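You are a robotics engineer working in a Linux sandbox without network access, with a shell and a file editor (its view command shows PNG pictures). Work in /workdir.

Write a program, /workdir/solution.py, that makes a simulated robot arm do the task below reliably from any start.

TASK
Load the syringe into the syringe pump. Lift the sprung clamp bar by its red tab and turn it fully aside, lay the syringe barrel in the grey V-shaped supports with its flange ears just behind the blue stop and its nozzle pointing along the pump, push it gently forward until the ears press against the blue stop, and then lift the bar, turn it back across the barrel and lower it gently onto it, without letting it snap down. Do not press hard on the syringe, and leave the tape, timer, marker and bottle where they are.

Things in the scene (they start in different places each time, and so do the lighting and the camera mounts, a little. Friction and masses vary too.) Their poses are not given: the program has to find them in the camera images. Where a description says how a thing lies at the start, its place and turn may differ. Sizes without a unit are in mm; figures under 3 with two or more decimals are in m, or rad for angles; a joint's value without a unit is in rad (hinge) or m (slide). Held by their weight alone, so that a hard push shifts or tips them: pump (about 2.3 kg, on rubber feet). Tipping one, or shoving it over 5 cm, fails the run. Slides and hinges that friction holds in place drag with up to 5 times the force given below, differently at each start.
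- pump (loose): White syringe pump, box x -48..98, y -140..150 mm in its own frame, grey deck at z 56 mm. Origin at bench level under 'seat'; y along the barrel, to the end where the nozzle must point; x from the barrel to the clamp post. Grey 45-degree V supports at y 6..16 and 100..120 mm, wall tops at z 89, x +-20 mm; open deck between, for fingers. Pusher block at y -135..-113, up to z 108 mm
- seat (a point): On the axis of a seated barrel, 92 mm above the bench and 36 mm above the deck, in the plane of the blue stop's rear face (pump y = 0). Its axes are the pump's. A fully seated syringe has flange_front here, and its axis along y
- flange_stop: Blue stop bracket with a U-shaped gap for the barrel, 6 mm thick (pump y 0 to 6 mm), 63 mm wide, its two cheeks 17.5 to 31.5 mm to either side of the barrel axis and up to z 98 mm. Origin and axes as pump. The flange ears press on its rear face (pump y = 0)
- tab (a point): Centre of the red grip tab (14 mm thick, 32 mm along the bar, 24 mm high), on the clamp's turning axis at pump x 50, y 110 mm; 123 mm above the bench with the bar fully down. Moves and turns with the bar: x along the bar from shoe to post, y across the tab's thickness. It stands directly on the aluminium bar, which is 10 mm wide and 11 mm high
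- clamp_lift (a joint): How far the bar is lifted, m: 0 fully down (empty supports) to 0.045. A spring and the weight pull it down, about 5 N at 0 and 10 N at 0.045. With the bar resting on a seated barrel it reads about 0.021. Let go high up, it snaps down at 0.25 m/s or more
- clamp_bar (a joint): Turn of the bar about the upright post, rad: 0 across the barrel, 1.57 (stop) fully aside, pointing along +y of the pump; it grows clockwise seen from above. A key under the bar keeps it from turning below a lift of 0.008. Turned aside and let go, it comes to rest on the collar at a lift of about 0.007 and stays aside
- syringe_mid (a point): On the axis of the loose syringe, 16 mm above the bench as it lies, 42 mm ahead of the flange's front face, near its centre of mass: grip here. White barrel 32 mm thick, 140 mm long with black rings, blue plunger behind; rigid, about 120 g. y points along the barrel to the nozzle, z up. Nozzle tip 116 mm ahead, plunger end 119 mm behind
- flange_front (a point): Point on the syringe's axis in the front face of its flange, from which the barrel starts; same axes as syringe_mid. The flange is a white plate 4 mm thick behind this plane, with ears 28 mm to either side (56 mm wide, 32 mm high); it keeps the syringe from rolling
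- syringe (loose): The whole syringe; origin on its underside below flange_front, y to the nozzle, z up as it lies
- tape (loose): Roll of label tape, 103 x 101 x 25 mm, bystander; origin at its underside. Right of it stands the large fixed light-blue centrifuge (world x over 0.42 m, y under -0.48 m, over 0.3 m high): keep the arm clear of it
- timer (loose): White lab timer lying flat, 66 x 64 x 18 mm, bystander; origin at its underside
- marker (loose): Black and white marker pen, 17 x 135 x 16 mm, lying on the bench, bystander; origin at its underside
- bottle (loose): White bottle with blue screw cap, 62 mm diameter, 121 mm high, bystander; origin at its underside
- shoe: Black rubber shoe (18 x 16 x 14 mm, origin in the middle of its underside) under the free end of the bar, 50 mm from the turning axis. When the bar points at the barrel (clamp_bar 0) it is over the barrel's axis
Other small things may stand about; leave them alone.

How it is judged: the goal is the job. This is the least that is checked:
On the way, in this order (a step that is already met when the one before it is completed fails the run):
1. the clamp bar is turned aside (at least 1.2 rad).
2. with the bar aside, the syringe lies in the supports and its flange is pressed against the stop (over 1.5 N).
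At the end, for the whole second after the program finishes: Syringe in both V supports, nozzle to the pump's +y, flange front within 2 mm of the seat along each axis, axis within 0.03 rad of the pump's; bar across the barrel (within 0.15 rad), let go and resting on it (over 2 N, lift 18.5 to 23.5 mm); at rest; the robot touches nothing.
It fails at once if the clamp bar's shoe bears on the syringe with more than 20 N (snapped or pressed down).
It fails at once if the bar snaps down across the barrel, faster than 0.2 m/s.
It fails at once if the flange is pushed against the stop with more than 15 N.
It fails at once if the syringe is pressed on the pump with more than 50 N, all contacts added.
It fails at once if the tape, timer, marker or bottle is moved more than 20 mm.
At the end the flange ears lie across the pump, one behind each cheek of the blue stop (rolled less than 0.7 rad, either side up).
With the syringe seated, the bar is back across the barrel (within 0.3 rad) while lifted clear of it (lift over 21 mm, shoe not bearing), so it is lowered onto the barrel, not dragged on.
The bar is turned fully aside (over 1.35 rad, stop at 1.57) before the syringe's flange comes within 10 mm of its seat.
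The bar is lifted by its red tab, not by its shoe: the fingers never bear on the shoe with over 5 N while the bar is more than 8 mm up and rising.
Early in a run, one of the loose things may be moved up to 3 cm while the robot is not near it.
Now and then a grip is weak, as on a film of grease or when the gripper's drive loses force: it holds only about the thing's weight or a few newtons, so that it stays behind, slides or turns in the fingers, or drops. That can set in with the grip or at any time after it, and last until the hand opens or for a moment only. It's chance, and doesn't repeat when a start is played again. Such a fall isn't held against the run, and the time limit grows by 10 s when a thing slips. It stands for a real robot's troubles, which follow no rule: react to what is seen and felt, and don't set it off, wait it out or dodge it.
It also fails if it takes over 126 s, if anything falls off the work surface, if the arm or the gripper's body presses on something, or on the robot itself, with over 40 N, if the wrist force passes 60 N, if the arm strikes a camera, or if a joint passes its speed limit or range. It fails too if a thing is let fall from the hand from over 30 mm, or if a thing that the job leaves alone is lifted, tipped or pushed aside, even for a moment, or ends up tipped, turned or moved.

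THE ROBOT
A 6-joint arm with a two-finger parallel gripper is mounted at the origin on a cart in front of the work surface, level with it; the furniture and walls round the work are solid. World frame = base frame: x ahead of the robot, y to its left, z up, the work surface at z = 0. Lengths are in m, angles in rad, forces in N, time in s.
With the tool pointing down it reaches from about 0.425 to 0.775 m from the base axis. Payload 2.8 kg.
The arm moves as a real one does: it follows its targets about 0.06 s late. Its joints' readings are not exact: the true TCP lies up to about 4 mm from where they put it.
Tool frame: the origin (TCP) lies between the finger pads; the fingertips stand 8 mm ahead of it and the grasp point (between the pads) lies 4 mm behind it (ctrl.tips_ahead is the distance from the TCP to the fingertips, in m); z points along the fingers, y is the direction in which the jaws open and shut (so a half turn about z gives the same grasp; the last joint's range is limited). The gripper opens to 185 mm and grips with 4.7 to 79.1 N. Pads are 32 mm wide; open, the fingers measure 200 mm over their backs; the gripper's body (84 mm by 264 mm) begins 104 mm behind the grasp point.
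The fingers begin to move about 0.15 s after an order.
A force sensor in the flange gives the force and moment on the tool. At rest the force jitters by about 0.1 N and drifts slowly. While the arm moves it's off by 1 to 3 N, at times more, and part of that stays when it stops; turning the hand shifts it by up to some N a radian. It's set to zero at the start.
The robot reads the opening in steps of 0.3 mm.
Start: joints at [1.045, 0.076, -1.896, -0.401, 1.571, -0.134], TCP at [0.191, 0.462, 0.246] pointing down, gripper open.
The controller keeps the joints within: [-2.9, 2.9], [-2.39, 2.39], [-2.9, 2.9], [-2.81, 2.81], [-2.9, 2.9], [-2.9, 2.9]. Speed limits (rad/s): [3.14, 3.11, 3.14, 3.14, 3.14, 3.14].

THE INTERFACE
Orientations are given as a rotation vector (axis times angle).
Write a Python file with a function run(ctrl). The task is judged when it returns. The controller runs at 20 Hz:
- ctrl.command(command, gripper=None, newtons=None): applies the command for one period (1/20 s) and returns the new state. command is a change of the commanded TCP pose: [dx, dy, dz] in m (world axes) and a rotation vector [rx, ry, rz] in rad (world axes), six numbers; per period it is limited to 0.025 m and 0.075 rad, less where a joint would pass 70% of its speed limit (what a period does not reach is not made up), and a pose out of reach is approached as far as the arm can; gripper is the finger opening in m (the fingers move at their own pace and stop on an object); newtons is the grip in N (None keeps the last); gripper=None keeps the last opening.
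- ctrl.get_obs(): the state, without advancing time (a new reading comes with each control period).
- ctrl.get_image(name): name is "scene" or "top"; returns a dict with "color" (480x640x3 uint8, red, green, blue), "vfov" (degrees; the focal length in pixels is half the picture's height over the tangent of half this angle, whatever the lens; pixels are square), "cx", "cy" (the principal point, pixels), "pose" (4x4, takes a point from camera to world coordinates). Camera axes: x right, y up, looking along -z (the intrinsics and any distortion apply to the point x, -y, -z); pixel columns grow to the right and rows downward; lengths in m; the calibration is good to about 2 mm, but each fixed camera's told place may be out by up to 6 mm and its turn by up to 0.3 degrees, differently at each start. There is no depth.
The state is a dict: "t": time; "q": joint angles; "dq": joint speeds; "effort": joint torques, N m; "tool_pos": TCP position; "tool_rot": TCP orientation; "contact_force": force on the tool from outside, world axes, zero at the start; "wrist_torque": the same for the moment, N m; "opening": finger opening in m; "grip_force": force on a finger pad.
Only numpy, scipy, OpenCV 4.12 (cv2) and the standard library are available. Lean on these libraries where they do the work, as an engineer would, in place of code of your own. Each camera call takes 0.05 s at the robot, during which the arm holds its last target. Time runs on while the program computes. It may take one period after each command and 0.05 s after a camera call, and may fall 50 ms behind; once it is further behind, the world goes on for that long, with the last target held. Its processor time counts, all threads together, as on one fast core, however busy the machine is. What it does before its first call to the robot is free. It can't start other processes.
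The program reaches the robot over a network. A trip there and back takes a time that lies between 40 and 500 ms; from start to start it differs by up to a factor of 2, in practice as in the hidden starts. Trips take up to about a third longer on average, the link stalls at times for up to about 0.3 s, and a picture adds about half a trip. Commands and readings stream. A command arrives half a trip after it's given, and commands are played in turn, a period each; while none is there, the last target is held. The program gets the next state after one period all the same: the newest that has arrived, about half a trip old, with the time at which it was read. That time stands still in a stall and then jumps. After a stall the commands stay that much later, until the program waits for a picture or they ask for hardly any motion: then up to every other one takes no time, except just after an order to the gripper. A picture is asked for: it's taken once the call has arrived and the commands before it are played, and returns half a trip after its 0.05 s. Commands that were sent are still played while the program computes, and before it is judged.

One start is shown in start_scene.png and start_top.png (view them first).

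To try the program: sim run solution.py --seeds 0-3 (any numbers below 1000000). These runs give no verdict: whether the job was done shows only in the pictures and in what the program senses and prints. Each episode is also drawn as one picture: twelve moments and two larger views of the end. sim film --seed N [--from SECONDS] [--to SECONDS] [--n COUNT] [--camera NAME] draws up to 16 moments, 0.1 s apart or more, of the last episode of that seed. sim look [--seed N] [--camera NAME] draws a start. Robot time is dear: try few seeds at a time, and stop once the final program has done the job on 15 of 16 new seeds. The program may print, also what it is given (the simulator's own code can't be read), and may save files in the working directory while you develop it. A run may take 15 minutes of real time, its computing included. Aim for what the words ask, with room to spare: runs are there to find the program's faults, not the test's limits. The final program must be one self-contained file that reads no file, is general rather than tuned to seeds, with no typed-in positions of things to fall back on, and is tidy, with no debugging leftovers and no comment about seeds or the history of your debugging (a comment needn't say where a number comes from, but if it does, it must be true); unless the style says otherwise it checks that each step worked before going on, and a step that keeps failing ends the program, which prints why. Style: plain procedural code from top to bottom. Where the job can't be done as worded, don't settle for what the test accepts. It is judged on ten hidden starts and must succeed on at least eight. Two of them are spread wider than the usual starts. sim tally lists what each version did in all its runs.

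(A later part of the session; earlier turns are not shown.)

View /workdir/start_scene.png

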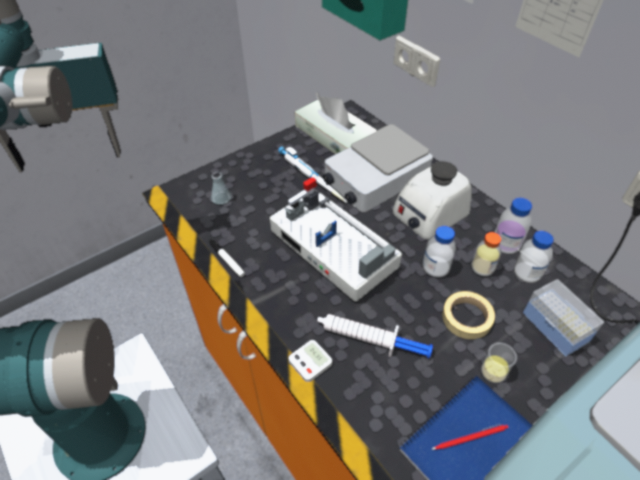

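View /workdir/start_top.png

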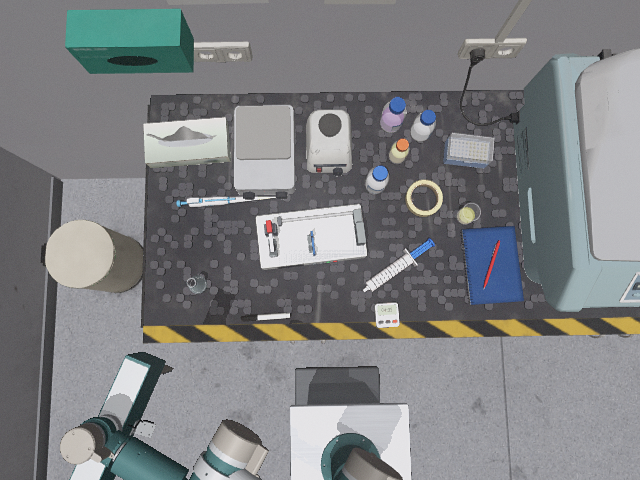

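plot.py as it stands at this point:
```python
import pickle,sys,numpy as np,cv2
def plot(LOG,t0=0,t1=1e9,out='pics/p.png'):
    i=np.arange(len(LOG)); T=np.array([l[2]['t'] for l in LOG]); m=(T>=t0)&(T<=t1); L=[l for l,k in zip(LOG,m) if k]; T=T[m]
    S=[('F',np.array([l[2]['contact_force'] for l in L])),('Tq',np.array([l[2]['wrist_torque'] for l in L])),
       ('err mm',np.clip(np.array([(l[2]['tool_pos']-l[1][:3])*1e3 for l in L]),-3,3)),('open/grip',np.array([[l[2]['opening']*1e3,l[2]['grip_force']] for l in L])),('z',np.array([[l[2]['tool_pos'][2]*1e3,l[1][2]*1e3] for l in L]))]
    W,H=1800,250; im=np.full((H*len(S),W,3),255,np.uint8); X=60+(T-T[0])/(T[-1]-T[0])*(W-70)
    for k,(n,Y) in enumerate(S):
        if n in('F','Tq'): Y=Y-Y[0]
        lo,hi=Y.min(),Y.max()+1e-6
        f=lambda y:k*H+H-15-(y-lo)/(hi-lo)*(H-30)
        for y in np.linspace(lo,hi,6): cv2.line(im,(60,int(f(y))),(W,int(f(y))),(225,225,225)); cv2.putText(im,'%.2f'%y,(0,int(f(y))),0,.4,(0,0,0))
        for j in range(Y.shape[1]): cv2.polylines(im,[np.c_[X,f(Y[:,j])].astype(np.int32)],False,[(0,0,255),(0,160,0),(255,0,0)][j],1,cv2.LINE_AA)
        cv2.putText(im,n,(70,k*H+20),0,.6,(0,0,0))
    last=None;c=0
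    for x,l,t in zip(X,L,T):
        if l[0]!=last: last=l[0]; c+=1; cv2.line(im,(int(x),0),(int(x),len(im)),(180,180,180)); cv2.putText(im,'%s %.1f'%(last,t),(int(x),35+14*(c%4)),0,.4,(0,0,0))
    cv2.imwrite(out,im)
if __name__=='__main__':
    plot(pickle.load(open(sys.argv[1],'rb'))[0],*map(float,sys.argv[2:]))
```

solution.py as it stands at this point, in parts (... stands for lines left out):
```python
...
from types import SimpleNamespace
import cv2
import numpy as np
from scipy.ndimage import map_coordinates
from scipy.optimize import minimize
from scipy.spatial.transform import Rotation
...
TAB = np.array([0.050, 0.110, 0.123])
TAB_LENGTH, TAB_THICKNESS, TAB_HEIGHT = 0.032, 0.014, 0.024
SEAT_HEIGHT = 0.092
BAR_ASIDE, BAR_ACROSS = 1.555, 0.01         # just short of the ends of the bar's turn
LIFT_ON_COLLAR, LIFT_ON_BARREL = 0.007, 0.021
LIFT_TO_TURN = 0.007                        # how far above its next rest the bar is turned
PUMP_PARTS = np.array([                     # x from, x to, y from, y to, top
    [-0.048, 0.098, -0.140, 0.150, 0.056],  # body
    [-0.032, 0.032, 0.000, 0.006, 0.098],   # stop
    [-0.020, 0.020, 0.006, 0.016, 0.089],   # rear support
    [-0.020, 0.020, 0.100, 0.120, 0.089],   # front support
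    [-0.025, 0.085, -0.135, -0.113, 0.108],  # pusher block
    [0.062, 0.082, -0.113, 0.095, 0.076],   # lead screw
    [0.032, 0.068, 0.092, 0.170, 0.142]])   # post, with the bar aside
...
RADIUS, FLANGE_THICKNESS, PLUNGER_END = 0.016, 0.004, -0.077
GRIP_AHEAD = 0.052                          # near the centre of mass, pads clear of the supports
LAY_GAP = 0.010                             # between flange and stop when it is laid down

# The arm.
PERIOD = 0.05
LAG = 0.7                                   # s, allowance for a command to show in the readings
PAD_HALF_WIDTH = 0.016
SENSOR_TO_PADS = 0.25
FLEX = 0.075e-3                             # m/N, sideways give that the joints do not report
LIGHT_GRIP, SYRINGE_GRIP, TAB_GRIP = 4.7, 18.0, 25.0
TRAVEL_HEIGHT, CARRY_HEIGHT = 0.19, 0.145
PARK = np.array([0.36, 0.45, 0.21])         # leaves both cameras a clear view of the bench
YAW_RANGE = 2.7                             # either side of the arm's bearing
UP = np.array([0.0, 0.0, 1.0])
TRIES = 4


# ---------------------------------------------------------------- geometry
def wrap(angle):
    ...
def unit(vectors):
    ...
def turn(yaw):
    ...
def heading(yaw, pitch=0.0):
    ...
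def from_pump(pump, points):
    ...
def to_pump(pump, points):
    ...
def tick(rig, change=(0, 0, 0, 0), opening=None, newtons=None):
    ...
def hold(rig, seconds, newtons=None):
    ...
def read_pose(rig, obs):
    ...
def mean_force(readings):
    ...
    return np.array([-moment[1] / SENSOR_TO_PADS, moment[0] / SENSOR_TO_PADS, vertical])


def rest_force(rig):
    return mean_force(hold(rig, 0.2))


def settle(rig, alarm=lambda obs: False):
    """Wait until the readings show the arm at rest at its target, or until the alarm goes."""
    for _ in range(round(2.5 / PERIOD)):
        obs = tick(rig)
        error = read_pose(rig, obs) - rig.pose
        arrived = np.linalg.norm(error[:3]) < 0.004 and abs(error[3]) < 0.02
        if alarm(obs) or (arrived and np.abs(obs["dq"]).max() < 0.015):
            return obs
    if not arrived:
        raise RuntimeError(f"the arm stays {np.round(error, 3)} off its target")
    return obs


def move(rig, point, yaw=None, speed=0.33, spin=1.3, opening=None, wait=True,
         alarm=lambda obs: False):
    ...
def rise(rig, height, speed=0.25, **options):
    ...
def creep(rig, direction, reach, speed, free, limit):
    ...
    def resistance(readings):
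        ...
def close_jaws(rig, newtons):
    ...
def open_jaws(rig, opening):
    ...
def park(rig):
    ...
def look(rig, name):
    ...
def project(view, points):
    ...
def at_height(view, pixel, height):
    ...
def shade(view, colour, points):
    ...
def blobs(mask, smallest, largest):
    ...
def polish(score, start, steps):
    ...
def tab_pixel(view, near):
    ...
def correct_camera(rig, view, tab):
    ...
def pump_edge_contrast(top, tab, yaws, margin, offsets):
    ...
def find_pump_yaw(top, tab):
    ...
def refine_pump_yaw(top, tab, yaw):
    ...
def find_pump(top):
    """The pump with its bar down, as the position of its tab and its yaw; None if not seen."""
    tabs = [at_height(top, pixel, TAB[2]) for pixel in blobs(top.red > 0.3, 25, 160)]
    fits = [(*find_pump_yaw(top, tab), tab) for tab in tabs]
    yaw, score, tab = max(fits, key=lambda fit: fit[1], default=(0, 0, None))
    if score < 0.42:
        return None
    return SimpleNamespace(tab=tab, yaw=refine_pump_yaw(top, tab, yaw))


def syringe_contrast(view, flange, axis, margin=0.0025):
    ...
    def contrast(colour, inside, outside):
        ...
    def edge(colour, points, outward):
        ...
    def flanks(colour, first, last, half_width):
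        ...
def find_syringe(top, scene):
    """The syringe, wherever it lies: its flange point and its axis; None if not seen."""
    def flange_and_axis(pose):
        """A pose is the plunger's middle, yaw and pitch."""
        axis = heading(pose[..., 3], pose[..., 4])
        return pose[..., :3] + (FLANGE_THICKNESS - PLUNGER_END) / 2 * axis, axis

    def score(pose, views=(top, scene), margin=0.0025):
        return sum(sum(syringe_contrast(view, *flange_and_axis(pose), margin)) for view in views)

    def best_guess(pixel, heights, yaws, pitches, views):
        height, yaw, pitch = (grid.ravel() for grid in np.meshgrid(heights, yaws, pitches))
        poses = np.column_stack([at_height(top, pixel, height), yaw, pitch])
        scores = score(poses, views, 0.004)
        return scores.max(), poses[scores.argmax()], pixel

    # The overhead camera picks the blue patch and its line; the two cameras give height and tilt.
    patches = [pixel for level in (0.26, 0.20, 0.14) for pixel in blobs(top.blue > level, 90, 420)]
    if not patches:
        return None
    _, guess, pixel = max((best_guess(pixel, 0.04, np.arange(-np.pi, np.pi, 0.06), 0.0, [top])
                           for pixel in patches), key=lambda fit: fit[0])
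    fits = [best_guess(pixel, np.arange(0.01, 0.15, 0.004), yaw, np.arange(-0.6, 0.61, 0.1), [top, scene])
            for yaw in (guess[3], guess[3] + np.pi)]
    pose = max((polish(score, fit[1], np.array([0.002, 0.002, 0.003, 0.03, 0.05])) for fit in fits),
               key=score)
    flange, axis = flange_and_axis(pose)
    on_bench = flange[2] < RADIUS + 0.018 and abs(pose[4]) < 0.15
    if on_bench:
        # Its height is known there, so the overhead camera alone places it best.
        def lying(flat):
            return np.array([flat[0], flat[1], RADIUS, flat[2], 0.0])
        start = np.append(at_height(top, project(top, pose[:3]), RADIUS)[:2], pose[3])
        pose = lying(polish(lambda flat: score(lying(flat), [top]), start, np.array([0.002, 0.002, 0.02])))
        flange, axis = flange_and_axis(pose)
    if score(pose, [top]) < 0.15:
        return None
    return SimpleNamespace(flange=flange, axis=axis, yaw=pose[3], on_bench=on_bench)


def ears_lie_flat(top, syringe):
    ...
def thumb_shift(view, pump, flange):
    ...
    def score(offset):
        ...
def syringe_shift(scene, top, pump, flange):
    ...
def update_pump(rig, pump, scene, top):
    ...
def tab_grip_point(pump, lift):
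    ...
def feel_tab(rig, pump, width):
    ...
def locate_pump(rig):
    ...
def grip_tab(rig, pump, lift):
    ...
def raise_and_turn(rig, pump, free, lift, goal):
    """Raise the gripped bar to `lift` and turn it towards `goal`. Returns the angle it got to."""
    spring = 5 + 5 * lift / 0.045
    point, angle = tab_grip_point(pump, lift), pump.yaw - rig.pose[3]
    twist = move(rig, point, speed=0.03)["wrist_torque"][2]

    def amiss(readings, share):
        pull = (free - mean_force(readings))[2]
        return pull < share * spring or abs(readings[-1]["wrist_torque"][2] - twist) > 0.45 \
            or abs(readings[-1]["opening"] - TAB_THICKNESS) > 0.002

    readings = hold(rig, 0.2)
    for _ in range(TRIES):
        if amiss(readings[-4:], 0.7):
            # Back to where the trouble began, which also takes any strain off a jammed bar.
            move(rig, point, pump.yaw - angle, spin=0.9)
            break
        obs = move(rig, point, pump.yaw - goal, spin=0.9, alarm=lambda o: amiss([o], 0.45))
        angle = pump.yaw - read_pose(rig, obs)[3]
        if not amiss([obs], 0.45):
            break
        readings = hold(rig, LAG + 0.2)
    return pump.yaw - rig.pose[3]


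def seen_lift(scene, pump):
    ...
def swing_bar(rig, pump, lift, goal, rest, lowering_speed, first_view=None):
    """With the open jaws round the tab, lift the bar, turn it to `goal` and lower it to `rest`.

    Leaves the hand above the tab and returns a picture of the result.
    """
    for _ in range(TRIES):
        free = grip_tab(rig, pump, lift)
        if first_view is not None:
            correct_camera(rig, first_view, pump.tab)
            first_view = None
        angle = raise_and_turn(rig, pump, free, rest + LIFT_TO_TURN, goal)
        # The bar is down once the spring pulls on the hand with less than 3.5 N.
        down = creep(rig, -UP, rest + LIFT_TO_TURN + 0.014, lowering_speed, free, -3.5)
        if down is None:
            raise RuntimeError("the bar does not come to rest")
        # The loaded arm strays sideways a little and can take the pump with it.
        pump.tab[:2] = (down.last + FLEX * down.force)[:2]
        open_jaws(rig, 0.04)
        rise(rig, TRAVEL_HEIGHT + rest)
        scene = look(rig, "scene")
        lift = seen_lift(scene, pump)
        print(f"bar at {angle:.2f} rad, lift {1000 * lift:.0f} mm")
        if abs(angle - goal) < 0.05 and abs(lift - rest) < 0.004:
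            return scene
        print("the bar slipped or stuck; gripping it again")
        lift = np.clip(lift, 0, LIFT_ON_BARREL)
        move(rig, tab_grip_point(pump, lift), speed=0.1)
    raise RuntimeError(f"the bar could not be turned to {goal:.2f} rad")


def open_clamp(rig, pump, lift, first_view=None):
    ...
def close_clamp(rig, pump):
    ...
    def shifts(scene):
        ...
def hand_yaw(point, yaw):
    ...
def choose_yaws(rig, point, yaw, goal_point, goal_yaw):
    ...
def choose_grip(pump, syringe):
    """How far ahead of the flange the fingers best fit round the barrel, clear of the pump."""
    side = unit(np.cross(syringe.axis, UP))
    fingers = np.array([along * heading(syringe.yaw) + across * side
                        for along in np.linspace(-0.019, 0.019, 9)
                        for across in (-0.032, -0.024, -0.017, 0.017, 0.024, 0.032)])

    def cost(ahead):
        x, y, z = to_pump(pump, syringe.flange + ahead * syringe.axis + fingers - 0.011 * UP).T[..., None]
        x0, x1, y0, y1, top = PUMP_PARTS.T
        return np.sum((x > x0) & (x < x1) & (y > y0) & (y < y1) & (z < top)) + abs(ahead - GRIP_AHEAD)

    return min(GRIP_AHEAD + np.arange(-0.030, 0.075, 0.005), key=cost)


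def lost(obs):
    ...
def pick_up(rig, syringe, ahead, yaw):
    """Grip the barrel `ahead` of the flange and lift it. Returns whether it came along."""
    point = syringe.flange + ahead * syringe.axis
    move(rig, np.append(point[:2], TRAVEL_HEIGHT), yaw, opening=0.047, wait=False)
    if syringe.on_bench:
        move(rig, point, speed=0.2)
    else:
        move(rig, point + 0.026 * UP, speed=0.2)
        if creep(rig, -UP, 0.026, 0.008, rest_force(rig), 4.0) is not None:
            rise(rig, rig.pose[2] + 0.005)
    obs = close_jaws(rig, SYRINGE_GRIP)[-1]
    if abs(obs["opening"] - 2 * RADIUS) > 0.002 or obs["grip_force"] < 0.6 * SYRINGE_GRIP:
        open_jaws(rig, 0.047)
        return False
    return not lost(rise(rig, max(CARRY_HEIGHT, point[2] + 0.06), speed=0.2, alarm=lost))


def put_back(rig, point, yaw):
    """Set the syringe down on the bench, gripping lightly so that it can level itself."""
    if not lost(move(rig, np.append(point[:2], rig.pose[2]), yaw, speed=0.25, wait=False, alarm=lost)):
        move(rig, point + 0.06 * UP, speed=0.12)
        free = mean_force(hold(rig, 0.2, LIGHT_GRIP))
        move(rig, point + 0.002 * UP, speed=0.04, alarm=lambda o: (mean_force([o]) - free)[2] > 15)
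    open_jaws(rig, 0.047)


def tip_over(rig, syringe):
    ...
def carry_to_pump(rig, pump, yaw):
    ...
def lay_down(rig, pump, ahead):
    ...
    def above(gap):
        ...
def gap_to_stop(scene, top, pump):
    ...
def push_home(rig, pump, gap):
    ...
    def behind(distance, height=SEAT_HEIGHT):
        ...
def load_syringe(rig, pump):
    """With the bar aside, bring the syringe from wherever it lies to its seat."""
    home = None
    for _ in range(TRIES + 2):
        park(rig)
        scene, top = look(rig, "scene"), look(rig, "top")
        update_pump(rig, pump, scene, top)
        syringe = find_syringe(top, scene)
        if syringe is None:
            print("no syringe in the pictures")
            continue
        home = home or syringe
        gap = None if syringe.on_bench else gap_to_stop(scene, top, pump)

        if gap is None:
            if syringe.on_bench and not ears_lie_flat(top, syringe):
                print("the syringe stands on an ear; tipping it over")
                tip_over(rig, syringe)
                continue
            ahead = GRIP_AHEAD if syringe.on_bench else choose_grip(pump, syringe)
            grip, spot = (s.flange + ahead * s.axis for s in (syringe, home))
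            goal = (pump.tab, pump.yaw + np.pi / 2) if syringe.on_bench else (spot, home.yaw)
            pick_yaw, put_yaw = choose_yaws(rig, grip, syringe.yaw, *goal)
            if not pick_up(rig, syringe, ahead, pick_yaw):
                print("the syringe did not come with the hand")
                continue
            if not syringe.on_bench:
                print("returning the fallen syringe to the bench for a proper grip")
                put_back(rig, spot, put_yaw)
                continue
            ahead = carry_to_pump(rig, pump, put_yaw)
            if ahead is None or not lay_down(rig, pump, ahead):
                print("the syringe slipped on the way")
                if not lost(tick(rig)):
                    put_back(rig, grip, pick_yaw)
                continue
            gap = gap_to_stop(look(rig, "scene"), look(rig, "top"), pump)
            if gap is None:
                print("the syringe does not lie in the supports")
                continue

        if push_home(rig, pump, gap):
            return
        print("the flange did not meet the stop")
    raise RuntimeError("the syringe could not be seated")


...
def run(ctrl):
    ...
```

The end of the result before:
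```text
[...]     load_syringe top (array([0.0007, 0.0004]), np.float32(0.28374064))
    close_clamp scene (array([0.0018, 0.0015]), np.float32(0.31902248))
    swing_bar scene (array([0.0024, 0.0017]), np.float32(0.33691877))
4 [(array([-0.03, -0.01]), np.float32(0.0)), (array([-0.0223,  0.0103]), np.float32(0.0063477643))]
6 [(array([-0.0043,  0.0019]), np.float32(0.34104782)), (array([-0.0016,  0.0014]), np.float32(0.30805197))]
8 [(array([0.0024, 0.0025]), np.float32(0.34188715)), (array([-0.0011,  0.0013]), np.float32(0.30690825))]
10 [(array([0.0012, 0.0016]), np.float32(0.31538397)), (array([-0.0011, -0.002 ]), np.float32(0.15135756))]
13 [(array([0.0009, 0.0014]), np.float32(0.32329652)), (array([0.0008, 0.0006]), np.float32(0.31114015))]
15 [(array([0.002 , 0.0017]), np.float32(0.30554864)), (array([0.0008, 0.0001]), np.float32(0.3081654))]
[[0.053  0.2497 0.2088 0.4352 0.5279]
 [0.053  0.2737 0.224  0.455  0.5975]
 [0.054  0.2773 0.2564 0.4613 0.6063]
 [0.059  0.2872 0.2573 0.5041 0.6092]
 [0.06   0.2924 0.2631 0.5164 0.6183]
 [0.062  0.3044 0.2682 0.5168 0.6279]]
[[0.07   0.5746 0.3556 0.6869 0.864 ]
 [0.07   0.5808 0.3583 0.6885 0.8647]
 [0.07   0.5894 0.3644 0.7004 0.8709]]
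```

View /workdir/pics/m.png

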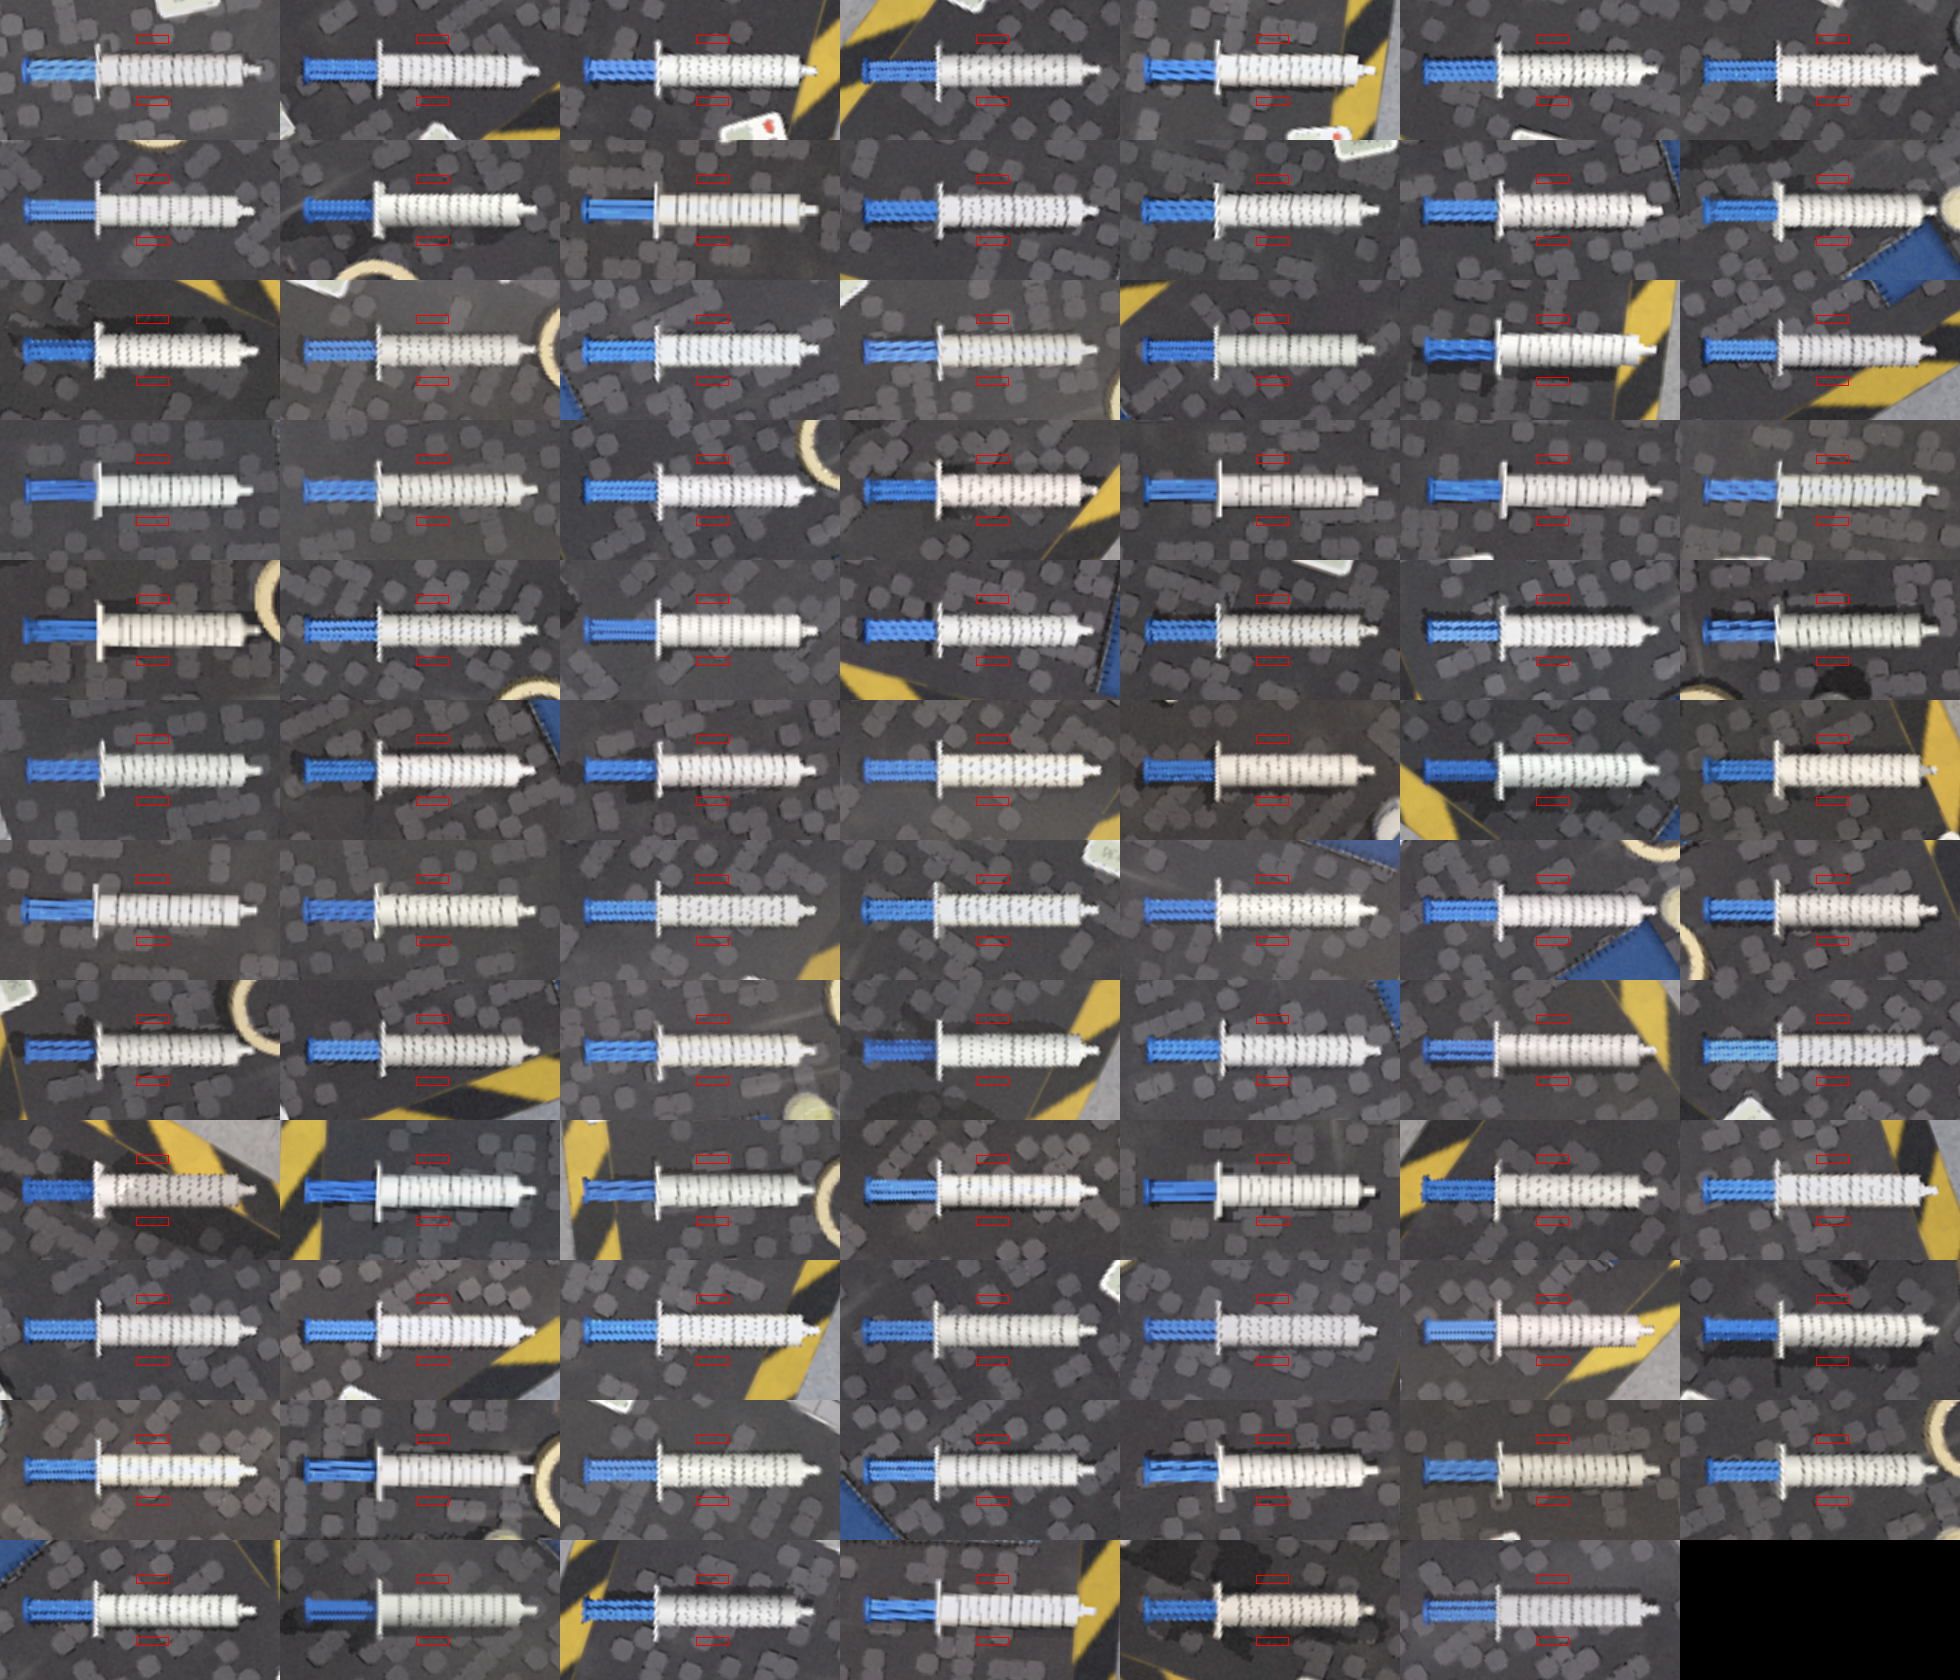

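```bash
cd /workdir; python3 - <<'E'
s=open('solution.py').read()
def rep(a,b):
    global s
    assert s.count(a)>=1,a
    s=s.replace(a,b)
def cut(a,b,new):
    global s
    i=s.index(a); j=s.index(b,i); s=s[:i]+new+s[j:]
cut('def settle','def move','''def settle(rig, alarm):
    """Wait until the readings show the arm at rest at its target, or until the alarm goes.

    Under load the arm stops some millimetres short, so after a while rest alone will do.
    """
    for count in range(round(3.0 / PERIOD)):
        obs = tick(rig)
        error = read_pose(rig, obs) - rig.pose
        allowed = 0.004 if count * PERIOD < 1.5 * LAG else 0.012
        arrived = np.linalg.norm(error[:3]) < allowed and abs(error[3]) < 5 * allowed
        if alarm(obs) or (arrived and np.abs(obs["dq"]).max() < 0.015):
            return obs
    raise RuntimeError(f"the arm stays {np.round(error, 3)} off its target")


''')
rep('''    point, angle = tab_grip_point(pump, lift), pump.yaw - rig.pose[3]
    twist = move(rig, point, speed=0.03)["wrist_torque"][2]
''','''    point, angle = tab_grip_point(pump, lift), pump.yaw - rig.pose[3]
    obs = move(rig, point, speed=0.03)
    short = point[2] - read_pose(rig, obs)[2]
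    if short > 0.002:
        point = point + short * UP
        move(rig, point, speed=0.03, wait=False)
        obs = hold(rig, LAG)[-1]
    twist = obs["wrist_torque"][2]
''')
rep("rest + LIFT_TO_TURN + 0.014, lowering","rest + LIFT_TO_TURN + 0.02, lowering")
rep("opening=0.047","opening=SYRINGE_OPENING"); rep("open_jaws(rig, 0.047)","open_jaws(rig, SYRINGE_OPENING)")
rep("LIGHT_GRIP, SYRINGE_GRIP, TAB_GRIP = 4.7, 18.0, 25.0\n","LIGHT_GRIP, SYRINGE_GRIP, TAB_GRIP = 4.7, 18.0, 25.0\nSYRINGE_OPENING = 0.054\n")
rep("(-0.032, -0.024, -0.017, 0.017, 0.024, 0.032)","(-0.036, -0.027, -0.018, 0.018, 0.027, 0.036)")
rep('''    patches = [pixel for level in (0.26, 0.20, 0.14) for pixel in blobs(top.blue > level, 90, 420)]
''','''    masks = top.blue > 0.22, top.blue > 0.14, (top.blue > 0.14) & (top.white > 0.28)
    patches = [pixel for mask in masks for pixel in blobs(mask, 90, 420)]
''')
rep("gap = None if syringe.on_bench else gap_to_stop(scene, top, pump)",'''in_line = not syringe.on_bench and syringe.axis @ turn(pump.yaw)[:, 1] > np.cos(0.15)
        gap = gap_to_stop(scene, top, pump) if in_line else None''')
rep("if score < 0.42:","if score < 0.4:")
open('solution.py','w').write(s)
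E
cat solution.py harness.py > dbg.py; sim run dbg.py --seeds 2,4,5,6 2>&1 | sed 's/np.float64//g; s/array//g; s/namespace//' | cut -c1-200
```

```text
seed 2: ran (101.24 s, 0.51 s of it while the program computed)
  peaks (forces smoothed over 0.04 s; joint_speed as a share of its limit): {'wrist_N': 12.02, 'joint_speed': 0.43}
  printed:
    0.0     refine_pump_yaw -0.1652716157676879
    0.0     find_pump (tab=([0.5861, 0.3267, 0.123 ]), yaw=(-0.1652716157676879))
    2.8 the pump has moved
    4.7     refine_pump_yaw -0.16479120973742023
    4.7     find_pump (tab=([0.5955, 0.3539, 0.123 ]), yaw=(-0.16479120973742023))
    12.4     creep (first=([0.5959, 0.3545, 0.1431]), last=([0.5962, 0.3546, 0.1429]), force=([-5.3025, -2.9657,  9.4538]))
    31.0     creep (first=([0.5916, 0.3547, 0.1326]), last=([0.5922, 0.3549, 0.1325]), force=([-11.362 ,  -6.3775,   1.2979]))
    32.2 bar at 1.56 rad, lift 6 mm
    34.0     refine_pump_yaw -0.1744221880272933
    34.0     find_syringe (flange=([ 0.5898, -0.1144,  0.016 ]), axis=([-0.0436, -0.999 ,  0.    ]), yaw=(-1.6144213816136885), on_bench=np.True_)
    43.2 the syringe did not come with the hand
    47.5     refine_pump_yaw -0.17453013447212004
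    47.5     find_syringe (flange=([ 0.5878, -0.1142,  0.016 ]), axis=([-0.0559, -0.9984,  0.    ]), yaw=(-1.62673712326109), on_bench=np.True_)
    60.7     thumb_shift -0.003511360168457006
    60.7     thumb_shift -0.0021810007095336655
    64.8     creep (first=([0.5312, 0.2985, 0.0963]), last=([0.5315, 0.2987, 0.0955]), force=([-4.189 , -0.6024,  8.4209]))
    65.8     thumb_shift -0.0024742937088012436
    65.8     thumb_shift 0.0022244071960449514
    73.3     creep (first=([0.5196, 0.2344, 0.0925]), last=([0.5197, 0.2345, 0.0924]), force=([-4.5186, -5.6667,  4.4901]))
    74.4 flange pressed with 6.4 N, -0.6 mm from the expected place
    78.2     thumb_shift -0.004402038574218726
    78.2     thumb_shift -0.000850566864013645
    97.5     creep (first=([0.5938, 0.3556, 0.1457]), last=([0.594 , 0.3558, 0.1456]), force=([-9.79  , -6.1927, -2.3576]))
    98.7 bar at 0.01 rad, lift 19 mm
    98.7     thumb_shift -0.0019157562255859115
    98.7     thumb_shift -0.0008096923828124731
    98.7 done: the syringe is seated and clamped
    98.7 shift {'top': ([-0.0081,  0.0007, -0.0012]), 'scene': ([-0.0012, -0.0026, -0.0038])} dz 5.642241547279547e-05
    98.7 logs/0.0990.pkl
seed 4: ran (88.49 s, 0.4 s of it while the program computed)
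  peaks (forces smoothed over 0.04 s; joint_speed as a share of its limit): {'wrist_N': 14.49, 'joint_speed': 0.63}
  printed:
    0.0     refine_pump_yaw -0.17454504218181852
    0.0     find_pump (tab=([0.6098, 0.3561, 0.123 ]), yaw=(-0.17454504218181852))
    9.0     creep (first=([0.6101, 0.3567, 0.1431]), last=([0.6106, 0.3569, 0.1429]), force=([-6.7905, -3.3881, 11.1673]))
    30.9     creep (first=([0.6137, 0.3593, 0.1335]), last=([0.6143, 0.3596, 0.1334]), force=([-10.8476,  -7.8612,   2.8122]))
    32.1 bar at 1.55 rad, lift 7 mm
    34.0     refine_pump_yaw -0.1826731612422576
    34.0     find_syringe (flange=([ 0.4624, -0.1098,  0.016 ]), axis=([-0.9182, -0.3962,  0.    ]), yaw=(-2.7342555848088543), on_bench=np.True_)
    46.9     thumb_shift -0.005312255859374977
    46.9     thumb_shift -0.002966674804687475
    52.5     creep (first=([0.5527, 0.3046, 0.0933]), last=([0.5529, 0.3047, 0.0929]), force=([1.5679, 0.1667, 6.0232]))
    53.6     thumb_shift -0.002101562499999974
    53.6     thumb_shift 0.0005107727050781528
    62.2     creep (first=([0.5407, 0.2408, 0.0925]), last=([0.5408, 0.2409, 0.0924]), force=([-4.358 , -6.9753,  4.256 ]))
    63.3 flange pressed with 7.7 N, +0.6 mm from the expected place
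    64.1     thumb_shift -0.002723754882812475
    64.1     thumb_shift -0.00027479553222653475
    84.4     creep (first=([0.6137, 0.3595, 0.1458]), last=([0.614 , 0.3596, 0.1457]), force=([-10.8724,  -5.3071,  -0.5047]))
    85.7 bar at 0.01 rad, lift 19 mm
    85.7     thumb_shift -0.002938350677490209
    85.7     thumb_shift -0.001421874999999973
    85.7 done: the syringe is seated and clamped
    85.7 shift {'top': ([0.0018, 0.0011, 0.0006]), 'scene': ([ 0.0012, -0.0019, -0.0013])} dz 6.812486739710133e-05
    85.7 logs/0.1150.pkl
seed 5: ran (83.28 s, 0.46 s of it while the program computed)
  peaks (forces smoothed over 0.04 s; joint_speed as a share of its limit): {'wrist_N': 14.54, 'joint_speed': 0.65}
  printed:
    0.0     refine_pump_yaw -0.09071417737592001
    0.0     find_pump (tab=([0.5505, 0.3595, 0.123 ]), yaw=(-0.09071417737592001))
    8.7     creep (first=([0.5511, 0.3599, 0.143 ]), last=([0.5514, 0.3602, 0.1429]), force=([-6.0977, -4.6652, 11.0779]))
    26.9     creep (first=([0.5499, 0.3625, 0.1334]), last=([0.5505, 0.3628, 0.1333]), force=([-11.8317, -10.4459,   2.6637]))
    28.2 bar at 1.56 rad, lift 7 mm
    29.8     refine_pump_yaw -0.09517545118995643
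    29.8     find_syringe (flange=([ 0.4761, -0.1514,  0.016 ]), axis=([-0.5692, -0.8222,  0.    ]), yaw=(-2.176347842185665), on_bench=np.True_)
    43.2     thumb_shift 9.298706054690276e-05
    43.2     thumb_shift -0.001551757812499974
    48.9     creep (first=([0.4938, 0.3008, 0.0932]), last=([0.4941, 0.3009, 0.0927]), force=([ 0.7024, -0.5817,  7.0423]))
    50.0     thumb_shift -0.00013755798339840975
    50.0     thumb_shift 0.0014636230468750286
    58.5     creep (first=([0.4874, 0.2371, 0.0925]), last=([0.4875, 0.2371, 0.0924]), force=([-4.1603, -5.9575,  3.3052]))
    59.5 flange pressed with 6.3 N, -0.2 mm from the expected place
    60.3     thumb_shift -0.00042416000366208163
    60.3     thumb_shift 0.00012441635131838714
    79.2     creep (first=([0.5497, 0.3624, 0.1456]), last=([0.5498, 0.3624, 0.1455]), force=([-11.628 ,  -5.1779,   0.4988]))
    80.6 bar at 0.01 rad, lift 20 mm
    80.6     thumb_shift -0.0006955199241637914
    80.6     thumb_shift -0.0002469749450683316
    80.6 done: the syringe is seated and clamped
    80.6 shift {'top': ([-0.0026,  0.0027,  0.0002]), 'scene': ([-0.0043,  0.0017, -0.0005])} dz 4.7723563506546496e-05
    80.6 logs/0.1106.pkl
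seed 6: ran (79.98 s, 0.22 s of it while the program computed)
  peaks (forces smoothed over 0.04 s; joint_speed as a share of its limit): {'wrist_N': 15.29, 'joint_speed': 0.54}
  printed:
    0.0     refine_pump_yaw -0.046771546132559606
    0.0     find_pump (tab=([0.4935, 0.2467, 0.123 ]), yaw=(-0.046771546132559606))
    7.8     creep (first=([0.4939, 0.2472, 0.1431]), last=([0.4943, 0.2474, 0.1429]), force=([-5.9054, -2.2057, 10.658 ]))
    25.1     creep (first=([0.4932, 0.2503, 0.1334]), last=([0.4936, 0.2505, 0.1333]), force=([-14.9793,  -8.5158,   5.0797]))
    26.2 bar at 1.56 rad, lift 6 mm
    27.9     refine_pump_yaw -0.051226304055064835
    27.9     find_syringe (flange=([ 0.5331, -0.1858,  0.016 ]), axis=([-0.9431, -0.3325,  0.    ]), yaw=(-2.8026899424378384), on_bench=np.True_)
    39.4     thumb_shift -0.002554771423339819
    39.4     thumb_shift -0.003938865661621069
    45.6     creep (first=([0.4395, 0.1888, 0.0923]), last=([0.4397, 0.1888, 0.0919]), force=([-0.9896, -1.3414,  8.1829]))
    46.6     thumb_shift 0.0027586326599121397
    46.6     thumb_shift 0.0007250976562500286
    54.5     creep (first=([0.4358, 0.1226, 0.0925]), last=([0.4359, 0.1227, 0.0925]), force=([-2.1694, -6.0971,  2.8183]))
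    55.6 flange pressed with 6.2 N, +0.1 mm from the expected place
    56.5     thumb_shift 0.00074506378173831
    56.5     thumb_shift -0.001547851562499974
    76.5     creep (first=([0.4937, 0.2505, 0.146 ]), last=([0.4938, 0.2505, 0.1459]), force=([-11.0282,  -5.5477,  -0.6211]))
    77.7 bar at 0.01 rad, lift 22 mm
    77.7     thumb_shift 0.0006304473876953411
    77.7     thumb_shift -0.001798034667968724
    77.7 done: the syringe is seated and clamped
    77.7 shift {'top': ([-0.0029,  0.0027,  0.0001]), 'scene': ([-0.0052, -0.0014, -0.0037])} dz 6.557951654737049e-05
    77.7 logs/0.1214.pkl
seed 2 drawn, picture: /workdir/pics/film_11_2.png
seed 4 drawn, picture: /workdir/pics/film_11_4.png
seed 5 drawn, picture: /workdir/pics/film_11_5.png
seed 6 drawn, picture: /workdir/pics/film_11_6.png
4 run
```

View /workdir/pics/film_11_2.png

```bash
cd /workdir; python3 plot.py logs/0.1150.pkl 44 90
```

View /workdir/pics/p.png

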